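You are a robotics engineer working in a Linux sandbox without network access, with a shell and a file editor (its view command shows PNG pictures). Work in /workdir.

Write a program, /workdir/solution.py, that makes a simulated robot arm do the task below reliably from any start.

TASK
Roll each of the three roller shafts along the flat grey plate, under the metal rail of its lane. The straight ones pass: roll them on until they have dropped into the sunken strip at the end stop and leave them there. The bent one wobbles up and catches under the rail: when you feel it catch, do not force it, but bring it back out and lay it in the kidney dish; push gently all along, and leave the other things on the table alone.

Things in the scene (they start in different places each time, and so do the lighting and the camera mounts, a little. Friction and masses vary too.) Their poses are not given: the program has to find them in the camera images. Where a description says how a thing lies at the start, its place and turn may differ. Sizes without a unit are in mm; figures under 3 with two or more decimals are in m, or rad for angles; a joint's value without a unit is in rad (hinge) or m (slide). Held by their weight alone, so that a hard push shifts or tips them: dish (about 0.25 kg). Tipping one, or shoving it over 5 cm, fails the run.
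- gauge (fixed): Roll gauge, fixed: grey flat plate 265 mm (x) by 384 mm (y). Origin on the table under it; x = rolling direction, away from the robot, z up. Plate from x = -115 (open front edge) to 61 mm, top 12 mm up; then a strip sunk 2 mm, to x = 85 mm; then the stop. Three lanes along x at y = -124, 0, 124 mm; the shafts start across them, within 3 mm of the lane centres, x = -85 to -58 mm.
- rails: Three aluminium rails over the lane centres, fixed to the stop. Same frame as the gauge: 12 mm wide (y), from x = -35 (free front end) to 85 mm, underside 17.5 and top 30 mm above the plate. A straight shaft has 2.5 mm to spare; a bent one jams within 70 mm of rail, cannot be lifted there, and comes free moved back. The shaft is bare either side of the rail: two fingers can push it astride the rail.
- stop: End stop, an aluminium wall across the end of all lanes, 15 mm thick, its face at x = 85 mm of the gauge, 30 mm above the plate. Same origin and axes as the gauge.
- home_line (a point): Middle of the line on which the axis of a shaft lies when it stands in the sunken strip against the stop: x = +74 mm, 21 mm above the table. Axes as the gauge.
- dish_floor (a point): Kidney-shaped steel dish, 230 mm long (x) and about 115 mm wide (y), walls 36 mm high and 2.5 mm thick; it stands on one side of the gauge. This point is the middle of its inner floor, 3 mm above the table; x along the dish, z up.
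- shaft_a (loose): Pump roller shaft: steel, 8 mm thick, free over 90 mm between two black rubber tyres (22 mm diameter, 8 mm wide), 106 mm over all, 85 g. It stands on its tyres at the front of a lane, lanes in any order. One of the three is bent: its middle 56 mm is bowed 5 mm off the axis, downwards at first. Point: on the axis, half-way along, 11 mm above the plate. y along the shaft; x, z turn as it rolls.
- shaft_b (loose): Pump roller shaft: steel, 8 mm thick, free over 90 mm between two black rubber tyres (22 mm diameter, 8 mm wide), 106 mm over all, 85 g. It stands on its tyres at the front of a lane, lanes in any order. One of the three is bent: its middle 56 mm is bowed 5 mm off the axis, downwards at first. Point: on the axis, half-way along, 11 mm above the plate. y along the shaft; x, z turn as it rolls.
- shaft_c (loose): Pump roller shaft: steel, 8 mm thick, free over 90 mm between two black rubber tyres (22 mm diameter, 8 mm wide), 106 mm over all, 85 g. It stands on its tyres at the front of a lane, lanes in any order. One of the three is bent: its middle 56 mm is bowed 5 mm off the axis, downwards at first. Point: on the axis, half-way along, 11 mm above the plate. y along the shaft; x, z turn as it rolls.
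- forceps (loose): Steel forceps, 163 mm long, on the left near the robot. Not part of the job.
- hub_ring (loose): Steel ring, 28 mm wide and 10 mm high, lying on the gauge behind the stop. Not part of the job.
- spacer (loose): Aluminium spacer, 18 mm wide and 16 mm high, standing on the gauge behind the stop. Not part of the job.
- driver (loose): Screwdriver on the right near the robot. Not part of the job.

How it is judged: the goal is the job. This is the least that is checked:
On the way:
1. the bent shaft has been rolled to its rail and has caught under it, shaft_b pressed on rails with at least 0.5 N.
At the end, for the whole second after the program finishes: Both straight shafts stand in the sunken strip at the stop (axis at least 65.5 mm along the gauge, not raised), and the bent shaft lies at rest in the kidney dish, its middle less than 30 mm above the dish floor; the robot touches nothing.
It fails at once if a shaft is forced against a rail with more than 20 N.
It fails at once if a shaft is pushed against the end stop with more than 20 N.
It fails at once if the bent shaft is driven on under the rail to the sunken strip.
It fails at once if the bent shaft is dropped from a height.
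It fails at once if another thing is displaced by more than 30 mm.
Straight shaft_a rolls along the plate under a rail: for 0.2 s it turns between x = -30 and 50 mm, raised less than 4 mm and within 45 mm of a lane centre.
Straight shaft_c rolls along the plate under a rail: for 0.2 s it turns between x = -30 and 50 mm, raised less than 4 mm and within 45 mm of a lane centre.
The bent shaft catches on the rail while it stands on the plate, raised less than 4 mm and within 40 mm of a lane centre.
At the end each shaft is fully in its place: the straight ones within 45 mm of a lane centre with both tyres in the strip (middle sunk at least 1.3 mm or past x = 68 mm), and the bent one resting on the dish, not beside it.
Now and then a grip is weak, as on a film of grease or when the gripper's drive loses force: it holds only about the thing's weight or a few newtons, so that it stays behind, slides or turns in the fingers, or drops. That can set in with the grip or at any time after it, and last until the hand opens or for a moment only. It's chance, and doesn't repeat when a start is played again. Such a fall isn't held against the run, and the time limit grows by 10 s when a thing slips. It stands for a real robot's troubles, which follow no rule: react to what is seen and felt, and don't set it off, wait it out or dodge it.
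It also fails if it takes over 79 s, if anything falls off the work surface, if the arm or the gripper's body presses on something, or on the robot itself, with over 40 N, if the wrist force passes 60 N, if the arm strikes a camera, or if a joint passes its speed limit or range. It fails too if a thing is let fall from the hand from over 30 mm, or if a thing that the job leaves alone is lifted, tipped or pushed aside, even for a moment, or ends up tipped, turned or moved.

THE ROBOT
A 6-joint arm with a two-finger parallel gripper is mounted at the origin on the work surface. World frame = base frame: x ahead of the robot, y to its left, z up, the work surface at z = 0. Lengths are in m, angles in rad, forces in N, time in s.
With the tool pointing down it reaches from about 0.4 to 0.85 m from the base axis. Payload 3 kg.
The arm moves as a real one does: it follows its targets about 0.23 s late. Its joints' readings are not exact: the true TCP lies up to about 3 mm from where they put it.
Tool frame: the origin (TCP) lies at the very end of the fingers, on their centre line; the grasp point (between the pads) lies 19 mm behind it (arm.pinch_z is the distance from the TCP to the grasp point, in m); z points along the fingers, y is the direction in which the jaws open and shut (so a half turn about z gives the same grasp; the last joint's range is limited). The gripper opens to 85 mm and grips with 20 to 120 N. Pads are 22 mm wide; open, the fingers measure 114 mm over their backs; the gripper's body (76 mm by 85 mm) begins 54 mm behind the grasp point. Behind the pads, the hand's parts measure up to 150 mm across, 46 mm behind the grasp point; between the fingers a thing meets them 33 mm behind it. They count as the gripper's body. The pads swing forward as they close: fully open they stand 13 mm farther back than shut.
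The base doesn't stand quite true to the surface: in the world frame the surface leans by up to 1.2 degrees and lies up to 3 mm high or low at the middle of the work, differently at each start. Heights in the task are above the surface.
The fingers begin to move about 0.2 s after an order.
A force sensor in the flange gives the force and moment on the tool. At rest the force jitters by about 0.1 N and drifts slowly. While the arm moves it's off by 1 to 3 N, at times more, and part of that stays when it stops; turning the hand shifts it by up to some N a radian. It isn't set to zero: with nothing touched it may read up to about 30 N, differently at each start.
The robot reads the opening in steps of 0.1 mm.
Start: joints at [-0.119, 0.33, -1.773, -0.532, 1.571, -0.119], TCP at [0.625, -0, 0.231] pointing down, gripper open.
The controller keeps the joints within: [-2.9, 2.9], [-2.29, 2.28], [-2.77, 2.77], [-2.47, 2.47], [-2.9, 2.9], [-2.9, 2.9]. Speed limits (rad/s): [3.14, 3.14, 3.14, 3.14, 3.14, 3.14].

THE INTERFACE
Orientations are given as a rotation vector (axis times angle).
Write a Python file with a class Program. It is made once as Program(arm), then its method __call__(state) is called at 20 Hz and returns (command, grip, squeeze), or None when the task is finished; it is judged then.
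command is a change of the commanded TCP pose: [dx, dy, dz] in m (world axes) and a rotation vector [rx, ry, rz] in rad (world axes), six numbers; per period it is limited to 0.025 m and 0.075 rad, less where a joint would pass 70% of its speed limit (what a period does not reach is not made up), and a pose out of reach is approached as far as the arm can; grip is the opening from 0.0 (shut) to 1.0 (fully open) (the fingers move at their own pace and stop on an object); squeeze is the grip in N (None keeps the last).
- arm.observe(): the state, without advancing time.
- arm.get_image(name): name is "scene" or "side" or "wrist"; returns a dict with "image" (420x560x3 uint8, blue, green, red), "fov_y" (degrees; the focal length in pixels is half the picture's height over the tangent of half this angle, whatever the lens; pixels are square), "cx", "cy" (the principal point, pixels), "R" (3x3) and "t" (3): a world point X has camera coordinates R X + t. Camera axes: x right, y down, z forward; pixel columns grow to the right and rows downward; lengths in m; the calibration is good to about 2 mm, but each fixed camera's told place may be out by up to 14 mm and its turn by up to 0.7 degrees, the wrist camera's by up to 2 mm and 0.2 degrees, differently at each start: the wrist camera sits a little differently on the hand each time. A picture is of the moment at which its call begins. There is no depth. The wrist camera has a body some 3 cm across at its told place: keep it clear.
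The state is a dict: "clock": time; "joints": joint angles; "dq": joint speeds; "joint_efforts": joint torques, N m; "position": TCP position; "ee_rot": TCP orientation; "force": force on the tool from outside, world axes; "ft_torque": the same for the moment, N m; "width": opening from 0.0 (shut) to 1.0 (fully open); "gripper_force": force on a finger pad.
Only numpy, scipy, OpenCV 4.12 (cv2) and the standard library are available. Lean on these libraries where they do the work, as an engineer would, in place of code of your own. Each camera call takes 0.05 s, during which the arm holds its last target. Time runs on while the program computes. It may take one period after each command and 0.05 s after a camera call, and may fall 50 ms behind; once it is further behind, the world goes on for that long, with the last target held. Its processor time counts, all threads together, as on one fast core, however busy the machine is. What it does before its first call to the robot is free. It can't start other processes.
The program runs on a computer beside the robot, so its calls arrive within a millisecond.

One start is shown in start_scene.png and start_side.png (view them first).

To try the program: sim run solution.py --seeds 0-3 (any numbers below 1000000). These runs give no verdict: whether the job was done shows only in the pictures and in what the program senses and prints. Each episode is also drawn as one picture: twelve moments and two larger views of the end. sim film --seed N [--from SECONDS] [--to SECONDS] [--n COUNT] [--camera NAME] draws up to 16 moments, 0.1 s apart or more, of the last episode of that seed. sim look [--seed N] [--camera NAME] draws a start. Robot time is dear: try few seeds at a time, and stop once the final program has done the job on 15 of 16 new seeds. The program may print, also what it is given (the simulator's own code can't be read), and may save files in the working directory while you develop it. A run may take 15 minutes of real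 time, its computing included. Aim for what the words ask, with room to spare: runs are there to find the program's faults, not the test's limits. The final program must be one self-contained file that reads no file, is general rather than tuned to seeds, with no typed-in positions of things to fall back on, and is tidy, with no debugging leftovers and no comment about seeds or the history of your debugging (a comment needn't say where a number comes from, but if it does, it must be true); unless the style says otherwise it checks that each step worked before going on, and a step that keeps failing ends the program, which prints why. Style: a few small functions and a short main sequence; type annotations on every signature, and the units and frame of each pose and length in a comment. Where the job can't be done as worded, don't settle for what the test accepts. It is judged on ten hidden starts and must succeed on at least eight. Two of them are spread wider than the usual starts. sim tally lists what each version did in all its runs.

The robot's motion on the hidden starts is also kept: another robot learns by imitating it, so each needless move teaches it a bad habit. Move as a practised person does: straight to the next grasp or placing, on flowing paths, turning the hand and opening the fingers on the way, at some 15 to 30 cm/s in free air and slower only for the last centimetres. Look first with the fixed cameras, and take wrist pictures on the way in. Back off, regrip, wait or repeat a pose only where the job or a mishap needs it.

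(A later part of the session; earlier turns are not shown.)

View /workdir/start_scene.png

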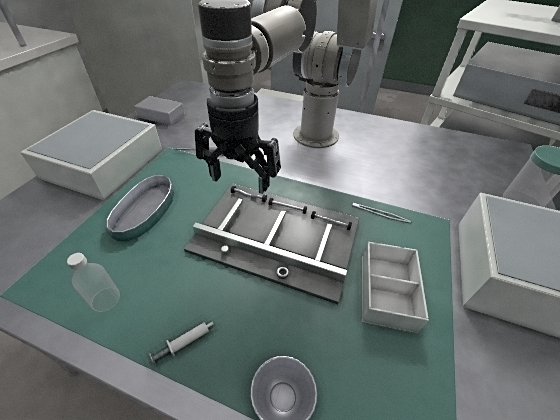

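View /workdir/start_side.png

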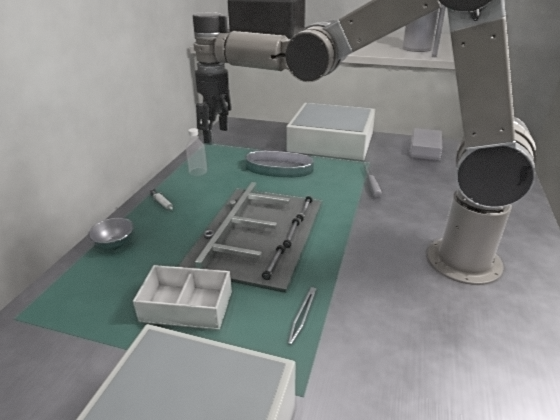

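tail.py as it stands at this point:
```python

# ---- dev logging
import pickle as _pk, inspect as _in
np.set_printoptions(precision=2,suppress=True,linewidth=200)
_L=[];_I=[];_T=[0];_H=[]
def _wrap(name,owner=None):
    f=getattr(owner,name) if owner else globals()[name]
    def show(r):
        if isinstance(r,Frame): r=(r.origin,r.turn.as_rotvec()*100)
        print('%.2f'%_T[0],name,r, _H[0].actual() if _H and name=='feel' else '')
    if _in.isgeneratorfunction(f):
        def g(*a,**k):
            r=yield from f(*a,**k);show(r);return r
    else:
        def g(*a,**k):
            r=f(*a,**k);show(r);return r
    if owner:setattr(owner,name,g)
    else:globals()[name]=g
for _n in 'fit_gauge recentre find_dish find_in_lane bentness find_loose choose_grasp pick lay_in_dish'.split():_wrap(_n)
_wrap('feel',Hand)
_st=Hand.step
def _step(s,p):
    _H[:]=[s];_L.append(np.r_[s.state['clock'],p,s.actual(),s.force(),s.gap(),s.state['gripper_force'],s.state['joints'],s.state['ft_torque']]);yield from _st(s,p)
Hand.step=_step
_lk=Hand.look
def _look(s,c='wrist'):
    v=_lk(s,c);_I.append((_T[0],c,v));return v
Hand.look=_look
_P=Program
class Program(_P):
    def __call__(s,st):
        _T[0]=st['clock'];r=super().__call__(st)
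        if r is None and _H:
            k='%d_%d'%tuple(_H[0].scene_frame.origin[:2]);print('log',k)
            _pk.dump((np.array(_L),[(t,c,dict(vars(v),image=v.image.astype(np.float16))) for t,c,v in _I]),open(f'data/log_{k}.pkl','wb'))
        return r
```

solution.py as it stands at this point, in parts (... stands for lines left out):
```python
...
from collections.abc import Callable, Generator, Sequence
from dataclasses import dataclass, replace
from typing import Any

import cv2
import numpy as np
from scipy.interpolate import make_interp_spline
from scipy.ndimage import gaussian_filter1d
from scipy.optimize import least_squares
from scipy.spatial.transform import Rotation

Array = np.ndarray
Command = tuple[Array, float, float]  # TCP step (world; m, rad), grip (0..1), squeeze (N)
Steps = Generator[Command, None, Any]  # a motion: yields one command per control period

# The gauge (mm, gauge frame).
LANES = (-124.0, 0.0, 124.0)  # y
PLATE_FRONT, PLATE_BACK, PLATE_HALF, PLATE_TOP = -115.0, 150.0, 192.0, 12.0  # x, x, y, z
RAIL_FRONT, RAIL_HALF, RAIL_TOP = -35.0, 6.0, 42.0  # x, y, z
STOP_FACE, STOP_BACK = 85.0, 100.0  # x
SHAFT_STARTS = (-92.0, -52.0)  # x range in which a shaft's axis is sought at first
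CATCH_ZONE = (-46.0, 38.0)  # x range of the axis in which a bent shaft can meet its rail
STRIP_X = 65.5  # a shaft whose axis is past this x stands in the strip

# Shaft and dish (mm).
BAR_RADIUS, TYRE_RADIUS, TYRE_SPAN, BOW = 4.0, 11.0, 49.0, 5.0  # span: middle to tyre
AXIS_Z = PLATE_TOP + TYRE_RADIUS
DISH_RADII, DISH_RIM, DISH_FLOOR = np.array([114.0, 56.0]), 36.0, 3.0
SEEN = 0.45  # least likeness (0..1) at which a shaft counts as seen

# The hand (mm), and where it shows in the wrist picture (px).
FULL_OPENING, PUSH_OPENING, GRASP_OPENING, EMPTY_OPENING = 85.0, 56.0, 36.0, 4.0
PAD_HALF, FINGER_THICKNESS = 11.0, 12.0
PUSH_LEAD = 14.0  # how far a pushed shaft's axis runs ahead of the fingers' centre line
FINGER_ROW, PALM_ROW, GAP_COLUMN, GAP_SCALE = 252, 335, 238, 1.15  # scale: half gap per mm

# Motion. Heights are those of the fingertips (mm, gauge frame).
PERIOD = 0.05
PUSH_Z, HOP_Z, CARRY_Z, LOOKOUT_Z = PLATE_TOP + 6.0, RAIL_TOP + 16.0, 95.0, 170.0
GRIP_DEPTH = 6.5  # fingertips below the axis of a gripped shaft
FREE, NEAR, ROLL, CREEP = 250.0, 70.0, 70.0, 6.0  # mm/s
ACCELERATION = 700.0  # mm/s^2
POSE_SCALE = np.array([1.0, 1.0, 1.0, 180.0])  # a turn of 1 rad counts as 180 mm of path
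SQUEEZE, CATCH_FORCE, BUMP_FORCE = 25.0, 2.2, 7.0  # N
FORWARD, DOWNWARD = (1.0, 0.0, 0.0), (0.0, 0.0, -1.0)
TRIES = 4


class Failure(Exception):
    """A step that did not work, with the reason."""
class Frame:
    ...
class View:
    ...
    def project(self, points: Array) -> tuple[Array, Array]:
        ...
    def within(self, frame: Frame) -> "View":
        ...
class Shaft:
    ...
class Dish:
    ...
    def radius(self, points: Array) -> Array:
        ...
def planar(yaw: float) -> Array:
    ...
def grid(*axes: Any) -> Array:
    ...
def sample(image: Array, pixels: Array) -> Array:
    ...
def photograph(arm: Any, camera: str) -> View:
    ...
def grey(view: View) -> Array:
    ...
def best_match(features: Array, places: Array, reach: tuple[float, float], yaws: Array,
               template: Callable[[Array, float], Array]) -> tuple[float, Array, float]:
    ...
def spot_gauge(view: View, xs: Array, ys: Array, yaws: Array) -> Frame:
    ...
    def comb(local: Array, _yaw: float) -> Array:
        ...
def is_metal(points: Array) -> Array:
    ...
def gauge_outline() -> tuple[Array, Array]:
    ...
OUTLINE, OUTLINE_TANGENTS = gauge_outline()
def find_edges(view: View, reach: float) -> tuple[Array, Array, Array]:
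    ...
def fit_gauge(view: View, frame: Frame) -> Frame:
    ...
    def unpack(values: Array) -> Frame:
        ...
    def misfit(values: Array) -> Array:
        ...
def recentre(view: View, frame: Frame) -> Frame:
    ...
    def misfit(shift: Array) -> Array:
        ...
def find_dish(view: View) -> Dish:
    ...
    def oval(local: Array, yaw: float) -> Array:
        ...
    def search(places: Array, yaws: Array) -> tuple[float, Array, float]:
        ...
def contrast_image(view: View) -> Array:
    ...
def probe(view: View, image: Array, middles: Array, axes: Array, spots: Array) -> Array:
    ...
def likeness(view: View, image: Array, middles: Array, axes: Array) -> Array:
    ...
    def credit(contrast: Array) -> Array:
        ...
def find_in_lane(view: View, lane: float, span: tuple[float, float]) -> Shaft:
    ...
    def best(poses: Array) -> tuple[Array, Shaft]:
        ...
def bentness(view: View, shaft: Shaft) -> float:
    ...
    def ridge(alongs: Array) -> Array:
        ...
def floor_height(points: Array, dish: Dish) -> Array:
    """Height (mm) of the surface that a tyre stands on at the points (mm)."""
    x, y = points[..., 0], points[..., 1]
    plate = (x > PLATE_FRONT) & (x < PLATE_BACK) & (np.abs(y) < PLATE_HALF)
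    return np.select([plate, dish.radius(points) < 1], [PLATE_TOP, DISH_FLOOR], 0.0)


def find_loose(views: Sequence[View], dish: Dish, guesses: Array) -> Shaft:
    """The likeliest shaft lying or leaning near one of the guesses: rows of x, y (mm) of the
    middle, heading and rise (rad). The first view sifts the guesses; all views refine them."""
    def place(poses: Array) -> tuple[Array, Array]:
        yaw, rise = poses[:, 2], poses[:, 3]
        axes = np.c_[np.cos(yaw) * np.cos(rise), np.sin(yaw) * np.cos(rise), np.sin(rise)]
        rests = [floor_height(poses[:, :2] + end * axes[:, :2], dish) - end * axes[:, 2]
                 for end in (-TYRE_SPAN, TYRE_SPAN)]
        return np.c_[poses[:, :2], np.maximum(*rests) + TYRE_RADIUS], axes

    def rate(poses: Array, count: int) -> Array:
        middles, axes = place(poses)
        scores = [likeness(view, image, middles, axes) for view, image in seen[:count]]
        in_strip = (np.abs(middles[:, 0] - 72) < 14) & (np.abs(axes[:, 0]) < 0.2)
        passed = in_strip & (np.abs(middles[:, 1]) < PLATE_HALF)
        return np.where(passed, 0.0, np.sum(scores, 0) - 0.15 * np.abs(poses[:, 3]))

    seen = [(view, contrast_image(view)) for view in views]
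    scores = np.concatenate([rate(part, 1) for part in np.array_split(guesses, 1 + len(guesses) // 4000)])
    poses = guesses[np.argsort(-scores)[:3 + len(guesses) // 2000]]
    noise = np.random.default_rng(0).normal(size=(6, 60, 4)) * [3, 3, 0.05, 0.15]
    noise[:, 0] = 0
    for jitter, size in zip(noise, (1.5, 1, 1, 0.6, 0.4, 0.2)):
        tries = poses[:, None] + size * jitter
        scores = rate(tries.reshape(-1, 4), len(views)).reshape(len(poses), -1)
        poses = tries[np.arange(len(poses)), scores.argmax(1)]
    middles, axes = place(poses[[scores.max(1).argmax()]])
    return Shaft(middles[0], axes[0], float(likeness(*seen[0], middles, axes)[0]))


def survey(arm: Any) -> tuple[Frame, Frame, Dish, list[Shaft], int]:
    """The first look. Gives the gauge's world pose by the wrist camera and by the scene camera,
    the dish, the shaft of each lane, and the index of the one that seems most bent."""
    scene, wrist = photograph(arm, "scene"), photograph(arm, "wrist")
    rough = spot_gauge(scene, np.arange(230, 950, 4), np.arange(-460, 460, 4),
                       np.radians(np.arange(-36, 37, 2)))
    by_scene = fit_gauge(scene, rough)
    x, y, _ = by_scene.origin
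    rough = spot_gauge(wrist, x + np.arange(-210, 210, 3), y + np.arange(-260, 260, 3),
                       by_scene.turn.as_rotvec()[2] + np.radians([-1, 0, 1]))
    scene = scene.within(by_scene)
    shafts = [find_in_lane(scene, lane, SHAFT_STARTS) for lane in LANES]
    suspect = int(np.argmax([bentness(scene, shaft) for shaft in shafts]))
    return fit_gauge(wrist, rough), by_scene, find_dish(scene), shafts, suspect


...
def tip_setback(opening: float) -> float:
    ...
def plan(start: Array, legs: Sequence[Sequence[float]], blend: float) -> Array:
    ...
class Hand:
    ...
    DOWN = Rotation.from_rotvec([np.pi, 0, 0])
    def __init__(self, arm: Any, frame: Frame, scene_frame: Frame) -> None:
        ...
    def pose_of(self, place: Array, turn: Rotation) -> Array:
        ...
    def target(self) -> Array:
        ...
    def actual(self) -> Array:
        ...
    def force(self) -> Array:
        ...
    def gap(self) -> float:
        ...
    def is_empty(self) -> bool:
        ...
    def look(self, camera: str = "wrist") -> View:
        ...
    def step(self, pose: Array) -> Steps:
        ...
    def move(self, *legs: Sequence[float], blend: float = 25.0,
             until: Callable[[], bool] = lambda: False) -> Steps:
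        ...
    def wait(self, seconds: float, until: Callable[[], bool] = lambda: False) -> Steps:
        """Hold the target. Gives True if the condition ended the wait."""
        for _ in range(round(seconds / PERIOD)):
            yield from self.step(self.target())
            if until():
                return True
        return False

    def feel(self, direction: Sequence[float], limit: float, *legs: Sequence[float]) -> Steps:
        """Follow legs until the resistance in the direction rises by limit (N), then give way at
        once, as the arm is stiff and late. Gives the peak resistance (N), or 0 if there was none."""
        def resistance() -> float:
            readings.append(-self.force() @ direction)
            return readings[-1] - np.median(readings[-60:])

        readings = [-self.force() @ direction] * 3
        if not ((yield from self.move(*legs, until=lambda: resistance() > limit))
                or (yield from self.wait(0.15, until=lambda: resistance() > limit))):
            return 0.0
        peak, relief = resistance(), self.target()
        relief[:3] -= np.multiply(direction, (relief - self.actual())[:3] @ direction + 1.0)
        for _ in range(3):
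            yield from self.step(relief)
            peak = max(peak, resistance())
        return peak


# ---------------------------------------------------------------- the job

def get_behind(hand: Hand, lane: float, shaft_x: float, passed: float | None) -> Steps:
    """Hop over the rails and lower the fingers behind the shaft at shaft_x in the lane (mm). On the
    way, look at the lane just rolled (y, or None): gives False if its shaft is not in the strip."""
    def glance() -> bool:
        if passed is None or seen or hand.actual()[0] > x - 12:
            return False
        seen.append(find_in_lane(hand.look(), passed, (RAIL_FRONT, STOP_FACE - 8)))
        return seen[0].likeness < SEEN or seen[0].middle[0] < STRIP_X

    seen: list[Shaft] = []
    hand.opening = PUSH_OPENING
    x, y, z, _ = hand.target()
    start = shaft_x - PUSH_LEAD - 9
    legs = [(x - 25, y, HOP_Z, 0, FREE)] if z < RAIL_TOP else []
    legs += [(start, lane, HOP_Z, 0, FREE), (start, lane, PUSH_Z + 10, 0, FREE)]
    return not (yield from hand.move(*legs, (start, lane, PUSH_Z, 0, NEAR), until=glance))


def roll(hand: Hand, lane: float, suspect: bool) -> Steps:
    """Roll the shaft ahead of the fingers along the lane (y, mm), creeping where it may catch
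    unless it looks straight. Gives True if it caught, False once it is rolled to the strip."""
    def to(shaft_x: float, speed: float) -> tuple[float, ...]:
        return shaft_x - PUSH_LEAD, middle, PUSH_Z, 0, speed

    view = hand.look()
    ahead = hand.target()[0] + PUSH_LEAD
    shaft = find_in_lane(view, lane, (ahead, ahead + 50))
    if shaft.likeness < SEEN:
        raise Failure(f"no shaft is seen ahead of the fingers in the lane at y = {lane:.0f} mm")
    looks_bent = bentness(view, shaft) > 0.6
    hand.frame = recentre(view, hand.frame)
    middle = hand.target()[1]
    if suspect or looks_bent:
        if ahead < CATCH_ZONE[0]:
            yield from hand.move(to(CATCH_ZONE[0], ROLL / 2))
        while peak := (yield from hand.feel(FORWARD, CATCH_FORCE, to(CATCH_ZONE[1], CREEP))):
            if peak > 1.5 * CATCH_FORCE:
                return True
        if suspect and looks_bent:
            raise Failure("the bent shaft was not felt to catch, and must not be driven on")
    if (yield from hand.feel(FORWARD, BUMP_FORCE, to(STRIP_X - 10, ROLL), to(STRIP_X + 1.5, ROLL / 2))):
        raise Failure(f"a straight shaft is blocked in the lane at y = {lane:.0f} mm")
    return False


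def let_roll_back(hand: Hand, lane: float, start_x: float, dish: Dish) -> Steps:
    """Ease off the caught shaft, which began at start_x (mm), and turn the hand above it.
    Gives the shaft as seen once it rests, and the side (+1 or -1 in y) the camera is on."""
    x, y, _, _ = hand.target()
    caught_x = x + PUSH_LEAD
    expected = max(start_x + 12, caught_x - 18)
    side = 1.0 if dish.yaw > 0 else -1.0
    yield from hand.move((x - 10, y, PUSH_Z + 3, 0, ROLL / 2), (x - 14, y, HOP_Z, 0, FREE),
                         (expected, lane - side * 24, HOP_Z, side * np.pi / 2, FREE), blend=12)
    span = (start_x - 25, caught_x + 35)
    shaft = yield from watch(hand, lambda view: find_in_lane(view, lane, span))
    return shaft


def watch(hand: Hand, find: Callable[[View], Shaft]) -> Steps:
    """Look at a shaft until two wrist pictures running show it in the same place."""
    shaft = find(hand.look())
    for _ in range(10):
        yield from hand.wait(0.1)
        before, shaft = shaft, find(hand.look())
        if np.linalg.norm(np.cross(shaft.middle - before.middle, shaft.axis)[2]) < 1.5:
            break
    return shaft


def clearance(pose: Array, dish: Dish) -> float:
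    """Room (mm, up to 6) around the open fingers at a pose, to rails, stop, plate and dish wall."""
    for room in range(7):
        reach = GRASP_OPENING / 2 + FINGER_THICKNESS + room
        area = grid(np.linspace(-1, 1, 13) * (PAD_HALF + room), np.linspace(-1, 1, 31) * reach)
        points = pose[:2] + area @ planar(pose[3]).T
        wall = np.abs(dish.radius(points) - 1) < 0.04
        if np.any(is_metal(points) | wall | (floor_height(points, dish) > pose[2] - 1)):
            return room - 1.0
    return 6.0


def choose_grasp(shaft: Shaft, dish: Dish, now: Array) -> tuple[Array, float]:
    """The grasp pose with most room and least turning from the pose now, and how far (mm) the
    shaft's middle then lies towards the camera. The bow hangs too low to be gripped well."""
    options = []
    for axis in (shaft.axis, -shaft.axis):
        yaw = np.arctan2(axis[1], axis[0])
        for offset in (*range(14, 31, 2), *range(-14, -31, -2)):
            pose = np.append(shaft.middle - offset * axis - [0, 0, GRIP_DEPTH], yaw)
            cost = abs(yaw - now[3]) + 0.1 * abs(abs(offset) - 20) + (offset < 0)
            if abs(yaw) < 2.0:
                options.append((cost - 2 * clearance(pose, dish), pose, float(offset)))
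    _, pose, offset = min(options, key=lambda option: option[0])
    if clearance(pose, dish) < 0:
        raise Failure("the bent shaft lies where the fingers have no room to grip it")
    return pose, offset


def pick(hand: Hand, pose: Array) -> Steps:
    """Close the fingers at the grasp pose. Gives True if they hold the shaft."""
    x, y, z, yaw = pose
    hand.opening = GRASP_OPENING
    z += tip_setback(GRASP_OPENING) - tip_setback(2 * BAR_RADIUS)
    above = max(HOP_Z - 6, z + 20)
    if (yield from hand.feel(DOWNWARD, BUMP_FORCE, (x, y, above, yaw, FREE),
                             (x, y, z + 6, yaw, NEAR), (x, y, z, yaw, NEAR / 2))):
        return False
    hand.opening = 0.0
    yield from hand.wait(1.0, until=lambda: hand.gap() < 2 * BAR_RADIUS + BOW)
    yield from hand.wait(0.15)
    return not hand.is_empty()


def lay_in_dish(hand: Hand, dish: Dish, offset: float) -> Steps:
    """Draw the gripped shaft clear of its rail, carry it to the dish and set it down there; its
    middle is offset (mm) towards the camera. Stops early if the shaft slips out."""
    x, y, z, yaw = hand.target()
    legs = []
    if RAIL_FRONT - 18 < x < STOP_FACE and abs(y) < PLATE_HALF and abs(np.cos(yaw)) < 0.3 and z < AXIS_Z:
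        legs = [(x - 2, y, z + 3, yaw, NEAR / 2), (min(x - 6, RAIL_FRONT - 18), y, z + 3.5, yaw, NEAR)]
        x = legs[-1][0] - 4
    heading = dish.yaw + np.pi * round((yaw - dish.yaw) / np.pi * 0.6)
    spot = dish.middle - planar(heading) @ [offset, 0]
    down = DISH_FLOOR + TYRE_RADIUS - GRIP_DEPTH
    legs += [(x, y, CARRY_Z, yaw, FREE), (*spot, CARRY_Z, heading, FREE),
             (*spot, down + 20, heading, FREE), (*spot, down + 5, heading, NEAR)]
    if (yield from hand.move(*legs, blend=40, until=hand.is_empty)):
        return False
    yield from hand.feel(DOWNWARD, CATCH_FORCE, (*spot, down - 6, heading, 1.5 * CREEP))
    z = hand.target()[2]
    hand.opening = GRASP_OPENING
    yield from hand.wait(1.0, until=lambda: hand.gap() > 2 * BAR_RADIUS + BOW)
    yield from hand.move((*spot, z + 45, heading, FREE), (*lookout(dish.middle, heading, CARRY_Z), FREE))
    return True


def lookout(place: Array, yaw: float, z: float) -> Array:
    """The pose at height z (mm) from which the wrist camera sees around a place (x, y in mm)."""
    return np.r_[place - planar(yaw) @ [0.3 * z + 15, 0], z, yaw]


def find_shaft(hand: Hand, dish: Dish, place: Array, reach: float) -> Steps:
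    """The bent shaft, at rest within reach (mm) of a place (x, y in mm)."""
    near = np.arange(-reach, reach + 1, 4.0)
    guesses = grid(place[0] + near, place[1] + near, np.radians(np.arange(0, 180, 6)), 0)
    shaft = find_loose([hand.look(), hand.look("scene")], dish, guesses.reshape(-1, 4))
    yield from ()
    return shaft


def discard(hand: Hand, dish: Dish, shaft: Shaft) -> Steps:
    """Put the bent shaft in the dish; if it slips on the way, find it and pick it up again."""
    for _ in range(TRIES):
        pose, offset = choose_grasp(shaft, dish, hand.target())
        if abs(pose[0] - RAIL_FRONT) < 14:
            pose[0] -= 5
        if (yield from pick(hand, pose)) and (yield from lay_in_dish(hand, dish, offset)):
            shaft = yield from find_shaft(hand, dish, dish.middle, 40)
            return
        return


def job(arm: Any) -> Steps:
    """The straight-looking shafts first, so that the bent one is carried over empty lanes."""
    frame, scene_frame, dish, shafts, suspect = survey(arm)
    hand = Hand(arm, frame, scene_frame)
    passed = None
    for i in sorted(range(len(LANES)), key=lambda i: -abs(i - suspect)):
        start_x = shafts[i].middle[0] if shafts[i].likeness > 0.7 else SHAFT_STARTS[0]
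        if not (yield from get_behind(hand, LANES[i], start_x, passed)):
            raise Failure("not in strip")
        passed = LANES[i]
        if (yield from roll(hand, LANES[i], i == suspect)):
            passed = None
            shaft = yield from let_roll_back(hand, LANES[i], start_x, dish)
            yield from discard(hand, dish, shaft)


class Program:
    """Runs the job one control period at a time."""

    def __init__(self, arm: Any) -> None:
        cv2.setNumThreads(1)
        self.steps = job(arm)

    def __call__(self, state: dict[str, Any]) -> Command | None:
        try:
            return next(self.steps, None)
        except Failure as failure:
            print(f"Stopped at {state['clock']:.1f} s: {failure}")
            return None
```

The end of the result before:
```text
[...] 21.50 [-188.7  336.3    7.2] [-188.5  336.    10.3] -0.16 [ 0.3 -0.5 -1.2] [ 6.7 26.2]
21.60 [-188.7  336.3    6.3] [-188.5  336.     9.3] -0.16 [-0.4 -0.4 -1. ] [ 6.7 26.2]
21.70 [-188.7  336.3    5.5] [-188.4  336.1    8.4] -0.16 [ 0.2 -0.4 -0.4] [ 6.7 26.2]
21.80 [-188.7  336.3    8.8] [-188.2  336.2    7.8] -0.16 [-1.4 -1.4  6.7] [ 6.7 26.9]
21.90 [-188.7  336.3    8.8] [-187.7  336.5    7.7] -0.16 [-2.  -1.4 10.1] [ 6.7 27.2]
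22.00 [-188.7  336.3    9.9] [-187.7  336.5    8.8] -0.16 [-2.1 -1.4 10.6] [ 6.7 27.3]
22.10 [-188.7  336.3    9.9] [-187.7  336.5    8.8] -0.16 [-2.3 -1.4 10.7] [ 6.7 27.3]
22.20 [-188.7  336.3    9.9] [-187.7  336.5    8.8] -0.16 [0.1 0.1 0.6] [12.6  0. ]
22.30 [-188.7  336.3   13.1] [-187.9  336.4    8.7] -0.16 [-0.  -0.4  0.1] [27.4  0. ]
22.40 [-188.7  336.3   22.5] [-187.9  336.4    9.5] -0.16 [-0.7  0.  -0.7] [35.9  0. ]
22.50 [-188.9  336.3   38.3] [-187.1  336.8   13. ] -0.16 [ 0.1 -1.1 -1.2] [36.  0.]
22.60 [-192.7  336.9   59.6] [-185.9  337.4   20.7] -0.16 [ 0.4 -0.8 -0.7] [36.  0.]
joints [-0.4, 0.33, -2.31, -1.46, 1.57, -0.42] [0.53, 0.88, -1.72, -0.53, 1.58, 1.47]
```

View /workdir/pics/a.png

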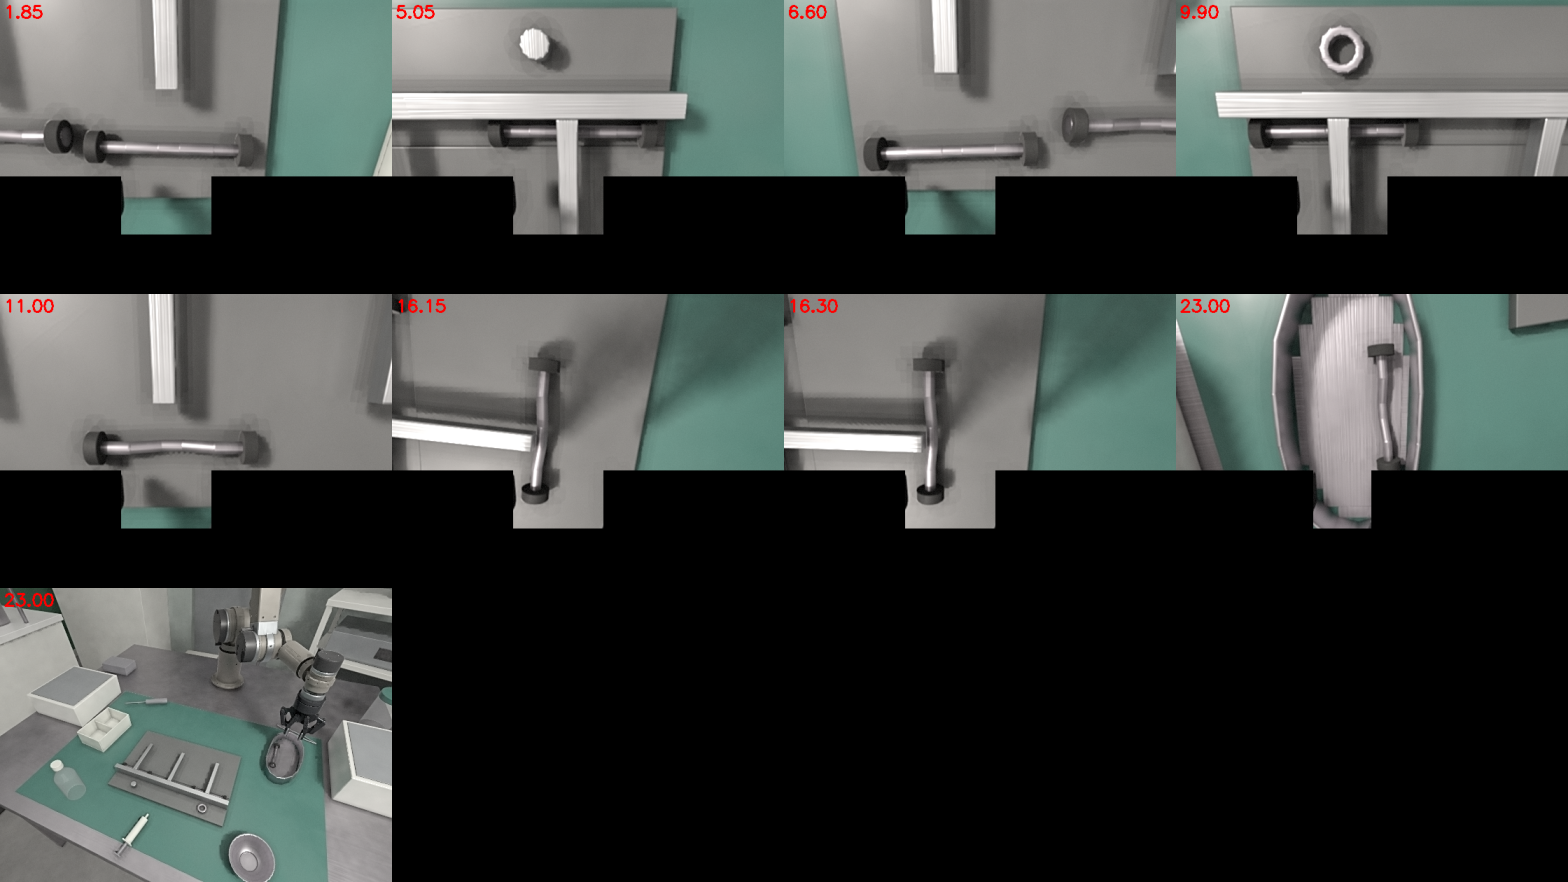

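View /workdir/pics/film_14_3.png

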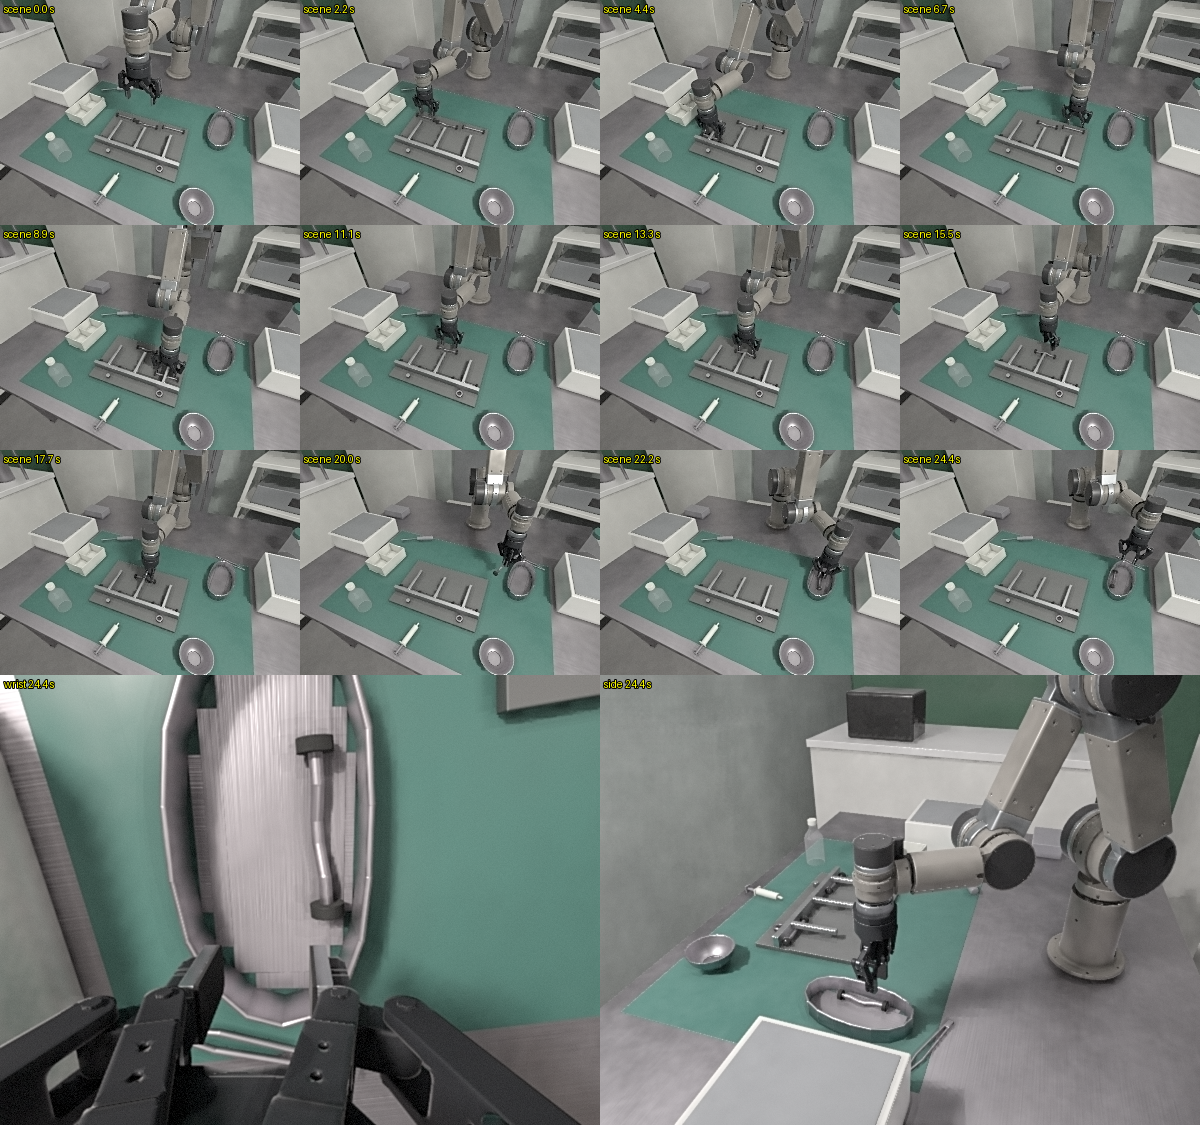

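```bash
cd /workdir; python3 - <<'E'
s=open('solution.py').read()
def between(a,b,new):
    global s
    i=s.index(a);j=s.index(b,i);s=s[:i]+new+s[j:]
between('def find_loose','def survey','''def rest_on_floor(poses: Array, dish: Dish) -> tuple[Array, Array]:
    """Middles (mm) and axes of shafts given as rows of x, y (mm), heading and rise (rad). With a
    small rise both tyres stand on the floor; with a large one the shaft leans on something."""
    level = np.c_[np.cos(poses[:, 2]), np.sin(poses[:, 2])]
    back, front = (floor_height(poses[:, :2] + end * level, dish) for end in (-TYRE_SPAN, TYRE_SPAN))
    rise = np.where(np.abs(poses[:, 3]) < 0.22, (front - back) / (2 * TYRE_SPAN), poses[:, 3])
    lift = TYRE_SPAN * np.sin(rise)
    middles = np.c_[poses[:, :2], np.maximum(back + lift, front - lift) + TYRE_RADIUS]
    return middles, np.c_[level * np.cos(rise)[:, None], np.sin(rise)]


def guess_loose(view: View, place: Array, reach: float) -> Array:
    """Rows of x, y (mm), heading and rise (rad) for the pairs of dark spots within reach (mm) of
    a place (x, y in mm) that lie about as far apart as two tyres."""
    near = np.arange(-reach, reach, 2.0)
    places = grid(place[0] + near, place[1] + near, AXIS_Z - 5)[:, :, 0]
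    top = sample(contrast_image(view), view.project(places)[0])
    top = cv2.blur(np.nan_to_num(top, nan=np.log(128)), (3, 3))
    dark = cv2.morphologyEx(top, cv2.MORPH_BLACKHAT, np.ones((17, 17)))
    peaks = (dark > 0.12) & (dark == cv2.dilate(dark, np.ones((3, 3))))
    spots = places[peaks][np.argsort(-dark[peaks])[:250], :2]
    first, second = (spots[i] for i in np.triu_indices(len(spots), 1))
    span = second - first
    poses = np.c_[(first + second) / 2, np.arctan2(span[:, 1], span[:, 0]), np.zeros(len(span))]
    return poses[np.abs(np.linalg.norm(span, axis=1) - 2 * TYRE_SPAN) < 22]


def find_loose(views: Sequence[View], dish: Dish, place: Array, reach: float) -> Shaft:
    """The likeliest shaft outside the strip within reach (mm) of a place (x, y in mm). The first
    view gives the guesses and the likeness; all views refine the pose."""
    def rate(poses: Array) -> Array:
        middles, axes = rest_on_floor(poses, dish)
        scores = [likeness(view, image, middles, axes) for view, image in seen]
        in_strip = (np.abs(middles[:, :2] - [STOP_FACE - TYRE_RADIUS, 0]) < [20, PLATE_HALF]).all(1)
        passed = in_strip & (np.abs(axes[:, 0]) < 0.3)
        return scores[0] + 0.5 * sum(scores[1:]) - 0.2 * np.abs(axes[:, 2]) - 2 * passed

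    seen = [(view, contrast_image(view)) for view in views]
    best = guess_loose(views[0], place, reach)
    if len(best) == 0:
        return Shaft(np.append(place, AXIS_Z), np.array(FORWARD), 0.0)
    spread = qmc.Halton(4, scramble=False).random(61) * 2 - 1
    spread[0] = 0
    for size, count, keep in ((1, 6, 60), (1, 60, 20), (1, 60, 10), (0.6, 60, 5), (0.4, 60, 3), (0.2, 60, 1)):
        tries = best[:4000, None] + size * spread[:count] * [6, 6, 0.08, 0.5]
        scores = rate(tries.reshape(-1, 4)).reshape(len(tries), count)
        order = np.argsort(-scores.max(1))[:keep]
        best = tries[order, scores[order].argmax(1)]
    middles, axes = rest_on_floor(best, dish)
    return Shaft(middles[0], axes[0], float(likeness(*seen[0], middles, axes)[0]))


''')
between('    def feel(','class Program','''    def feel(self, direction: Sequence[float], limit: float, *legs: Sequence[float]) -> Steps:
        """Follow legs until the resistance in the direction has risen by limit (N), then give way
        at once, as the arm is stiff and late. Gives True if a lasting resistance was met."""
        def resistance() -> float:
            readings.append(-self.force() @ direction)
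            return readings[-1] - np.median(readings)

        def resisted() -> bool:
            return resistance() > limit

        readings = [-self.force() @ direction] * 3
        while (yield from self.move(*legs, until=resisted)) or (yield from self.wait(0.15, resisted)):
            relief, after = self.target(), []
            relief[:3] -= np.multiply(direction, (relief - self.actual())[:3] @ direction + 1.5)
            for _ in range(2):
                yield from self.step(relief)
                after.append(resistance())
            if np.mean(after) > limit:
                return True
            legs = legs[-1:]
        return False


def lookout(place: Array, yaw: float, z: float) -> tuple[float, ...]:
    """A leg to where, at height z (mm), the wrist camera sees all round a place (x, y in mm)."""
    return *(place - planar(yaw) @ [0.15 * z + 30, 0]), z, yaw, FREE


def watch(hand: Hand, find: Callable[[], Shaft]) -> Steps:
    """Look for a shaft until it is twice running in the same place, and give it."""
    shaft = find()
    for _ in range(8):
        yield from hand.wait(0.1)
        before, shaft = shaft, find()
        if abs(np.cross(shaft.middle - before.middle, shaft.axis)[2]) < 1.5:
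            break
    return shaft


# ---------------------------------------------------------------- rolling

def get_behind(hand: Hand, lane: float, shaft_x: float) -> Steps:
    """Hop over the rails and lower the fingers behind the shaft expected at shaft_x in the lane
    (y; both mm). Gives the shaft as seen from there, and whether it looks bent."""
    hand.opening = PUSH_OPENING
    x, y, z, yaw = hand.target()
    start = shaft_x - PUSH_LEAD - 9
    rise = [(x - 25, y, HOP_Z, yaw, FREE)] if z < RAIL_TOP else []
    yield from hand.move(*rise, (start, lane, HOP_Z, 0, FREE), (start, lane, PUSH_Z + 10, 0, FREE),
                         (start, lane, PUSH_Z, 0, NEAR))
    view = hand.look()
    shaft = find_in_lane(view, lane, (shaft_x - 9, shaft_x + 42))
    if shaft.likeness < SEEN:
        raise Failure(f"no shaft is seen ahead of the fingers in the lane at y = {lane:.0f} mm")
    hand.frame = recentre(view, hand.frame)
    return shaft, bentness(view, shaft) > 0.7


def roll_until_caught(hand: Hand, lane: float) -> Steps:
    """Roll a shaft up to its rail (lane: y in mm) and creep on. Gives True if it catches."""
    first, last = (x - PUSH_LEAD for x in CATCH_ZONE)
    if hand.target()[0] < first:
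        yield from hand.move((first, lane, PUSH_Z, 0, ROLL / 2))
    return (yield from hand.feel(FORWARD, TOUCH_FORCE, (last, lane, PUSH_Z, 0, CREEP)))


def roll_home(hand: Hand, lane: float) -> Steps:
    """Roll a straight shaft on along the lane (y, mm) until it is seen in the strip. The fingers
    halt well short of pressing it on the stop: it drops the last bit by itself."""
    end, home = STRIP_X + 1.5 - PUSH_LEAD, STOP_FACE - TYRE_RADIUS
    for _ in range(TRIES):
        if (yield from hand.feel(FORWARD, BUMP_FORCE, (end - 10, lane, PUSH_Z, 0, ROLL),
                                 (end, lane, PUSH_Z, 0, ROLL / 2))):
            raise Failure(f"a straight shaft is blocked in the lane at y = {lane:.0f} mm")
        shaft = find_in_lane(hand.look(), lane, (end, home + 3))
        if shaft.likeness < SEEN or shaft.middle[0] < STRIP_X:
            yield from hand.move(lookout(np.array([-10.0, lane]), 0, CARRY_Z))
            shaft = find_in_lane(hand.look(), lane, (PLATE_FRONT, home + 3))
        if shaft.likeness < SEEN:
            break
        if shaft.middle[0] >= STRIP_X:
            return
        yield from get_behind(hand, lane, shaft.middle[0])
    raise Failure(f"the shaft of the lane at y = {lane:.0f} mm is not seen in the strip")


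def ease_off(hand: Hand, lane: float, start: Shaft) -> Steps:
    """Back off from the caught shaft, which may roll back towards where it started, and turn the
    hand above it, on the roomier side of the rail (lane: y in mm). Gives the shaft at rest."""
    x = hand.target()[0]
    caught_x, start_x = x + PUSH_LEAD, start.middle[0]
    side = 1.0 if start.middle[1] > lane else -1.0
    yield from hand.move((x - 10, lane, PUSH_Z + 4, 0, ROLL), (x - 12, lane, HOP_Z, 0, FREE),
                         (caught_x - 10, lane + side * 24, HOP_Z, -side * np.pi / 2, FREE), blend=12)
    span = (start_x - 25, min(caught_x + 40, STRIP_X))
    shaft = yield from watch(hand, lambda: find_in_lane(hand.look(), lane, span))
    return shaft


# ---------------------------------------------------------------- taking the bent shaft away

def clearance(pose: Array, dish: Dish) -> float:
    """Room (mm, up to 5) from the open fingers at a pose to rails, stop, plate and dish wall."""
    halves = np.array([PAD_HALF, GRASP_OPENING / 2 + FINGER_THICKNESS])
    area = grid(*(np.arange(-half - 5, half + 5.1) for half in halves))
    points = pose[:2] + area @ planar(pose[3]).T
    wall = np.abs(dish.radius(points) - 1) < 0.05
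    blocked = is_metal(points) | wall | (floor_height(points, dish) > pose[2] - 2)
    return float(np.min((np.abs(area) - halves).max(-1)[blocked] - 1, initial=5))


def choose_grasp(shaft: Shaft, dish: Dish, yaw_now: float) -> tuple[Array, float]:
    """The grasp pose with most room and least turning, and how far (mm) the shaft's middle then
    lies towards the camera. It is beside the middle, where the bow hangs too low to be gripped."""
    middle = shaft.middle - [0, 0, GRIP_DEPTH]
    if is_at_rail(middle, np.arctan2(shaft.axis[1], shaft.axis[0])):
        # The closing jaws must roll the shaft away from the rail, never into it.
        middle[0] -= np.clip(middle[0] - CATCH_ZONE[0], 0, 6)
    options = []
    for axis in (shaft.axis, -shaft.axis):
        yaw = np.arctan2(axis[1], axis[0])
        for offset in (*range(8, 31, 2), *range(-8, -31, -2)) if abs(yaw) < 2.0 else ():
            pose = np.append(middle - offset * axis, yaw)
            cost = abs(yaw - yaw_now) + 0.1 * abs(abs(offset) - 20) + (offset < 0)
            options.append((cost - 2 * clearance(pose, dish), pose, float(offset)))
    _, pose, offset = min(options, key=lambda option: option[0])
    if clearance(pose, dish) < 0:
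        raise Failure("the bent shaft lies where the fingers have no room to grip it")
    return pose, offset


def is_at_rail(point: Array, yaw: float) -> bool:
    """Whether a shaft through the point (mm), heading yaw, stands across a lane at its rail."""
    x, y, z = point[:3]
    return CLEAR_X < x < STOP_FACE and abs(y) < PLATE_HALF and z < AXIS_Z and abs(np.cos(yaw)) < 0.5


def pick(hand: Hand, pose: Array) -> Steps:
    """Close the fingers at the grasp pose. Gives True if they hold the shaft."""
    x, y, z, yaw = pose
    hand.opening = GRASP_OPENING
    z += tip_setback(GRASP_OPENING) - tip_setback(2 * BAR_RADIUS)
    if (yield from hand.feel(DOWNWARD, BUMP_FORCE, (x, y, max(HOP_Z - 6, z + 30), yaw, FREE),
                             (x, y, z + 12, yaw, FREE), (x, y, z, yaw, NEAR / 2))):
        return False
    hand.opening = 0.0
    yield from hand.wait(1.0, until=lambda: hand.gap() < 2 * BAR_RADIUS + BOW)
    yield from hand.wait(0.05)
    return not hand.is_empty()


def carry(hand: Hand, dish: Dish, offset: float) -> Steps:
    """Draw the gripped shaft clear of its rail and bring it down into the dish, lengthwise; its
    middle is offset (mm) towards the camera. Gives False if it slips out on the way."""
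    x, y, z, yaw = hand.target()
    legs = []
    if is_at_rail(hand.target(), yaw):
        legs = [(x - 2, y, z + 3, yaw, NEAR / 2), (CLEAR_X - 4, y, z + 3, yaw, NEAR)]
        x = CLEAR_X - 8
    heading = min(dish.yaw + np.pi * np.arange(-1, 2), key=lambda h: abs(h - yaw) + 2 * abs(h))
    spot = dish.middle - planar(heading) @ [offset, 0]
    legs += [(x, y, CARRY_Z, yaw, FREE), (*spot, CARRY_Z, heading, FREE),
             (*spot, LAY_Z + 22, heading, FREE), (*spot, LAY_Z + 5, heading, NEAR)]
    return not (yield from hand.move(*legs, blend=40, until=hand.is_empty))


def lay_down(hand: Hand) -> Steps:
    """Lower the shaft until it touches the dish's floor."""
    x, y, _, yaw = hand.target()
    yield from hand.feel(DOWNWARD, TOUCH_FORCE, (x, y, LAY_Z - 6, yaw, 1.3 * CREEP))


def let_go(hand: Hand) -> Steps:
    """Open the fingers and wait until they are clear of what they held."""
    hand.opening = GRASP_OPENING
    if not (yield from hand.wait(1.5, until=lambda: hand.gap() > GRASP_OPENING - 12)):
        raise Failure("the fingers do not open")


def seek(hand: Hand, dish: Dish, place: Array, heights: Sequence[float]) -> Steps:
    """Rise and look around a place (x, y in mm) for the bent shaft, from each height (mm) in turn
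    until it is seen. Gives the shaft at rest."""
    for height in heights:
        x, y, z, yaw = hand.target()
        yield from hand.move((x, y, max(z + 5, HOP_Z), yaw, FREE), lookout(place, yaw, height))
        shaft = yield from watch(
            hand, lambda: find_loose([hand.look(), hand.look("scene")], dish, place, height))
        if shaft.likeness > SEEN_WELL:
            return shaft
    raise Failure("the bent shaft is nowhere to be seen")


def discard(hand: Hand, dish: Dish, shaft: Shaft) -> Steps:
    """Put the bent shaft in the dish; if it slips on the way, find it and pick it up again."""
    if shaft.likeness < SEEN_WELL:
        shaft = yield from seek(hand, dish, shaft.middle[:2], SEARCH_HEIGHTS)
    for _ in range(TRIES):
        pose, offset = choose_grasp(shaft, dish, hand.target()[3])
        if (yield from pick(hand, pose)) and (yield from carry(hand, dish, offset)):
            yield from lay_down(hand)
        last = hand.actual()
        yield from let_go(hand)
        shaft = yield from seek(hand, dish, last[:2] + planar(last[3]) @ [offset, 0], SEARCH_HEIGHTS)
        if dish.radius(shaft.middle) < 0.9 and shaft.middle[2] < DISH_FLOOR + 2 * TYRE_RADIUS:
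            return
    raise Failure(f"the bent shaft is not in the dish after {TRIES} tries")


def job(arm: Any) -> Steps:
    """The straight-looking shafts come first, so that the bent one is carried over empty lanes."""
    frame, scene_frame, dish, shafts, suspect = survey(arm)
    hand = Hand(arm, frame, scene_frame)
    caught = False
    for i in sorted(range(len(LANES)), key=lambda i: -abs(i - suspect)):
        lane = LANES[i]
        start_x = shafts[i].middle[0] if shafts[i].likeness > SEEN_WELL else SHAFT_STARTS[0]
        shaft, looks_bent = yield from get_behind(hand, lane, start_x)
        if not caught and (i == suspect or looks_bent) and (yield from roll_until_caught(hand, lane)):
            caught = True
            shaft = yield from ease_off(hand, lane, shaft)
            yield from discard(hand, dish, shaft)
        elif not caught and i == suspect:
            raise Failure("the last shaft must be the bent one, but it was not felt to catch")
        else:
            yield from roll_home(hand, lane)
    print("Done: two shafts stand in the strip and the bent one lies in the dish.")


''')
s=s.replace("from scipy.spatial.transform import Rotation\n","from scipy.spatial.transform import Rotation\nfrom scipy.stats import qmc\n")
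s=s.replace("SEEN = 0.45  # least likeness (0..1) at which a shaft counts as seen","SEEN, SEEN_WELL = 0.5, 0.7  # least likeness (0..1) of a shaft where one is expected, and anywhere")
s=s.replace("PUSH_Z, HOP_Z, CARRY_Z, LOOKOUT_Z = PLATE_TOP + 6.0, RAIL_TOP + 16.0, 95.0, 170.0","PUSH_Z, HOP_Z, CARRY_Z = PLATE_TOP + 6.0, RAIL_TOP + 16.0, 105.0\nSEARCH_HEIGHTS = (110.0, 190.0, 300.0)")
s=s.replace("FREE, NEAR,","LAY_Z = DISH_FLOOR + TYRE_RADIUS - GRIP_DEPTH\nFREE, NEAR,",1)
s=s.replace("CATCH_FORCE","TOUCH_FORCE").replace("85.0, 56.0, 36.0","85.0, 54.0, 36.0")
s=s.replace("STRIP_X = 65.5","CLEAR_X = -50.0  # a shaft whose axis is short of this x can be lifted past the rail\nSTRIP_X = 65.5")
s=s.replace("    shaft = yield from watch(hand, lambda: find_in_lane(hand.look(), lane, span))\n    return shaft\n","    return (yield from watch(hand, lambda: find_in_lane(hand.look(), lane, span)))\n")
open('solution.py','w').write(s)
t=open('tail.py').read()
t=t.replace("lay_in_dish","carry").replace("        print('%.2f'%_T[0],name","        if isinstance(r,Shaft): r=(r.middle,r.axis,round(r.likeness,2))\n        if _T[0]>0 or name in('find_dish','fit_gauge'):print('%.2f'%_T[0],name")
open('tail.py','w').write(t)
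E
cat solution.py tail.py > dev.py; sim run dev.py --seeds 5-6 | sed 's/array//g';  sim run dev.py --seeds 9 | sed 's/array//g'
```

```text
seed 5: ran (37.61 s, 0.11 s of it while the program computed)
  peaks (forces smoothed over 0.04 s; joint_speed as a share of its limit): {'wrist_N': 8.91, 'joint_speed': 0.44}
  printed:
    0.00 fit_gauge (([634.77,  64.52,   1.63]), ([ 0.95,  0.58, -4.75])) 
    0.00 fit_gauge (([631.24,  66.05,  -1.53]), ([ 1.32, -0.27, -5.77])) 
    0.00 find_dish Dish(middle=([-150., -380.]), yaw=0.05235987755982989) 
    1.66 find_in_lane (([ -71.5, -124. ,   23. ]), ([-0.04,  1.  ,  0.  ]), 0.99) 
    1.66 recentre (([632.63,  66.04,  -1.52]), ([ 1.32, -0.27, -5.77])) 
    1.66 bentness 0.1 
    4.26 feel False [  50.65 -124.12   18.54   -0.  ]
    4.26 find_in_lane (([  74.  , -121.67,   23.  ]), ([-0.,  1.,  0.]), 0.58) 
    5.86 find_in_lane (([-82.5,   4. ,  23. ]), ([-0.,  1.,  0.]), 0.94) 
    5.86 recentre (([632.97,  66.03,  -1.52]), ([ 1.32, -0.27, -5.77])) 
    5.86 bentness 1.15 
    21.71 feel False [23.85  0.37 18.58  0.  ]
    22.51 feel False [50.7  -0.07 18.56 -0.  ]
    22.51 find_in_lane (([73., -2., 23.]), ([-0.,  1.,  0.]), 0.57) 
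    24.11 find_in_lane (([-84., 121.,  23.]), ([0.05, 1.  , 0.  ]), 0.79) 
    24.11 recentre (([633.04,  66.08,  -1.52]), ([ 1.32, -0.27, -5.77])) 
    24.11 bentness 1.35 
    26.71 feel True [-55.43 123.65  18.33  -0.  ]
    28.56 find_in_lane (([-40.  , 117.33,  23.  ]), ([0.01, 1.  , 0.  ]), 0.78) 
    28.71 find_in_lane (([-40.5 , 116.67,  23.  ]), ([0.03, 1.  , 0.  ]), 0.78) 
    28.71 choose_grasp (([-46.53,  96.67,  16.5 ,   1.54]), 20.0) 
    29.71 feel False [-46.47  96.47  20.66   1.54]
    30.16 pick True 
    33.71 carry True 
    34.86 feel True [-169.01 -381.44    7.34    0.05]
    36.01 find_loose (([-144.2 , -379.66,   14.  ]), ([1.  , 0.07, 0.  ]), 0.95) 
    36.21 find_loose (([-144.47, -379.99,   14.  ]), ([1.  , 0.07, 0.  ]), 0.95) 
    Done: two shafts stand in the strip and the bent one lies in the dish.
    log 634_64
seed 6: ran (31.81 s, 0.11 s of it while the program computed)
  peaks (forces smoothed over 0.04 s; joint_speed as a share of its limit): {'wrist_N': 8.72, 'joint_speed': 0.45}
  printed:
    0.00 fit_gauge (([529.52, -23.37,   2.4 ]), ([ 0.31,  0.73, -2.22])) 
    0.00 fit_gauge (([519.39, -26.82,   3.01]), ([ 0.28,  2.37, -3.25])) 
    0.00 find_dish Dish(middle=([  42.5, -305. ]), yaw=0.05235987755982989) 
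    1.91 find_in_lane (([-56.5, 122. ,  23. ]), ([-0.01,  1.  ,  0.  ]), 0.99) 
    1.91 recentre (([521.4 , -26.33,   2.96]), ([ 0.28,  2.37, -3.25])) 
    1.91 bentness 0.1 
    4.36 feel False [ 50.69 123.96  18.56  -0.  ]
    4.36 find_in_lane (([ 72., 126.,  23.]), ([-0.,  1.,  0.]), 0.59) 
    5.96 find_in_lane (([-65.5 ,   1.33,  23.  ]), ([-0.,  1.,  0.]), 0.96) 
    5.96 recentre (([520.88, -26.51,   2.97]), ([ 0.28,  2.37, -3.25])) 
    5.96 bentness -0.45 
    8.46 feel False [50.62 -0.2  18.55 -0.  ]
    8.46 find_in_lane (([71.5 , -4.67, 23.  ]), ([-0.,  1.,  0.]), 0.59) 
    10.11 find_in_lane (([ -85.  , -121.67,   23.  ]), ([-0.05,  1.  ,  0.  ]), 0.79) 
    10.11 recentre (([520.21, -26.47,   2.99]), ([ 0.28,  2.37, -3.25])) 
    10.11 bentness 0.95 
    21.31 feel True [  -4.14 -124.1    18.49   -0.  ]
    23.16 find_in_lane (([   9.5, -118. ,   23. ]), ([-0.,  1.,  0.]), 0.99) 
    23.31 find_in_lane (([  10., -118.,   23.]), ([-0.01,  1.  ,  0.  ]), 0.99) 
    23.31 choose_grasp (([  3.73, -98.  ,  16.5 ,  -1.56]), 20.0) 
    24.26 feel False [  3.79 -98.03  20.77  -1.56]
    24.71 pick True 
    28.11 carry True 
    29.06 feel True [  23.17 -306.45    8.78    0.05]
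    30.21 find_loose (([  43.1 , -312.86,   14.  ]), ([-0.96, -0.26,  0.  ]), 0.95) 
    30.41 find_loose (([  43.26, -312.77,   14.  ]), ([0.96, 0.27, 0.  ]), 0.95) 
    Done: two shafts stand in the strip and the bent one lies in the dish.
    log 529_-23
seed 5 drawn, picture: /workdir/pics/film_16_5.png
seed 6 drawn, picture: /workdir/pics/film_16_6.png
2 run
seed 9: ran (24.57 s, 0.17 s of it while the program computed)
  peaks (forces smoothed over 0.04 s; joint_speed as a share of its limit): {'wrist_N': 5.5, 'joint_speed': 0.44}
  printed:
    0.00 fit_gauge (([508.65,  55.52,  -4.88]), ([0.13, 1.29, 7.32])) 
    0.00 fit_gauge (([514.24,  47.83,  -1.95]), ([-0.77,  1.82,  7.15])) 
    0.00 find_dish Dish(middle=([ 85. , 312.5]), yaw=-0.15707963267948966) 
    1.94 find_in_lane (([ -84.  , -123.33,   23.  ]), ([-0.05,  1.  ,  0.  ]), 0.77) 
    1.94 recentre (([515.1 ,  47.93,  -1.97]), ([-0.77,  1.82,  7.15])) 
    1.94 bentness -0.8 
    4.74 feel False [  50.6  -124.25   18.55    0.  ]
    4.74 find_in_lane (([  71.5 , -123.33,   23.  ]), ([-0.,  1.,  0.]), 0.48) 
    5.74 find_in_lane (([  74.5, -125. ,   23. ]), ([-0.,  1.,  0.]), 0.89) 
    7.44 find_in_lane (([-65.5 , 125.67,  23.  ]), ([-0.05,  1.  ,  0.  ]), 0.97) 
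    7.44 recentre (([516.11,  48.1 ,  -1.99]), ([-0.77,  1.82,  7.15])) 
    7.44 bentness -0.15 
    9.94 feel False [ 50.66 124.13  18.54   0.  ]
    9.94 find_in_lane (([ 73.  , 133.67,  23.  ]), ([-0.03,  1.  ,  0.  ]), 0.52) 
    11.54 find_in_lane (([-84.5,  -3. ,  23. ]), ([0.06, 1.  , 0.  ]), 0.76) 
    11.54 recentre (([515.7 ,  47.9 ,  -1.98]), ([-0.77,  1.82,  7.15])) 
    11.54 bentness 0.65 
    14.24 feel True [-54.64   0.01  18.64  -0.  ]
    16.09 find_in_lane (([-38.5 ,  -8.33,  23.  ]), ([0.05, 1.  , 0.  ]), 0.76) 
    16.24 find_in_lane (([-38.5 ,  -7.33,  23.  ]), ([0.05, 1.  , 0.  ]), 0.93) 
    16.24 choose_grasp (([-45.43, -27.31,  16.5 ,   1.52]), 20.0) 
    17.24 feel False [-45.44 -27.26  20.7    1.52]
    17.69 pick True 
    20.89 carry True 
    21.74 feel True [ 65.96 315.86   9.55  -0.16]
    22.89 find_loose (([ 89.17, 313.24,  14.  ]), ([ 0.99, -0.12,  0.  ]), 0.89) 
    23.09 find_loose (([ 92.21, 312.79,  14.  ]), ([ 0.99, -0.12,  0.  ]), 0.9) 
    Done: two shafts stand in the strip and the bent one lies in the dish.
    log 508_55
seed 9 drawn, picture: /workdir/pics/film_17_9.png
1 run
```

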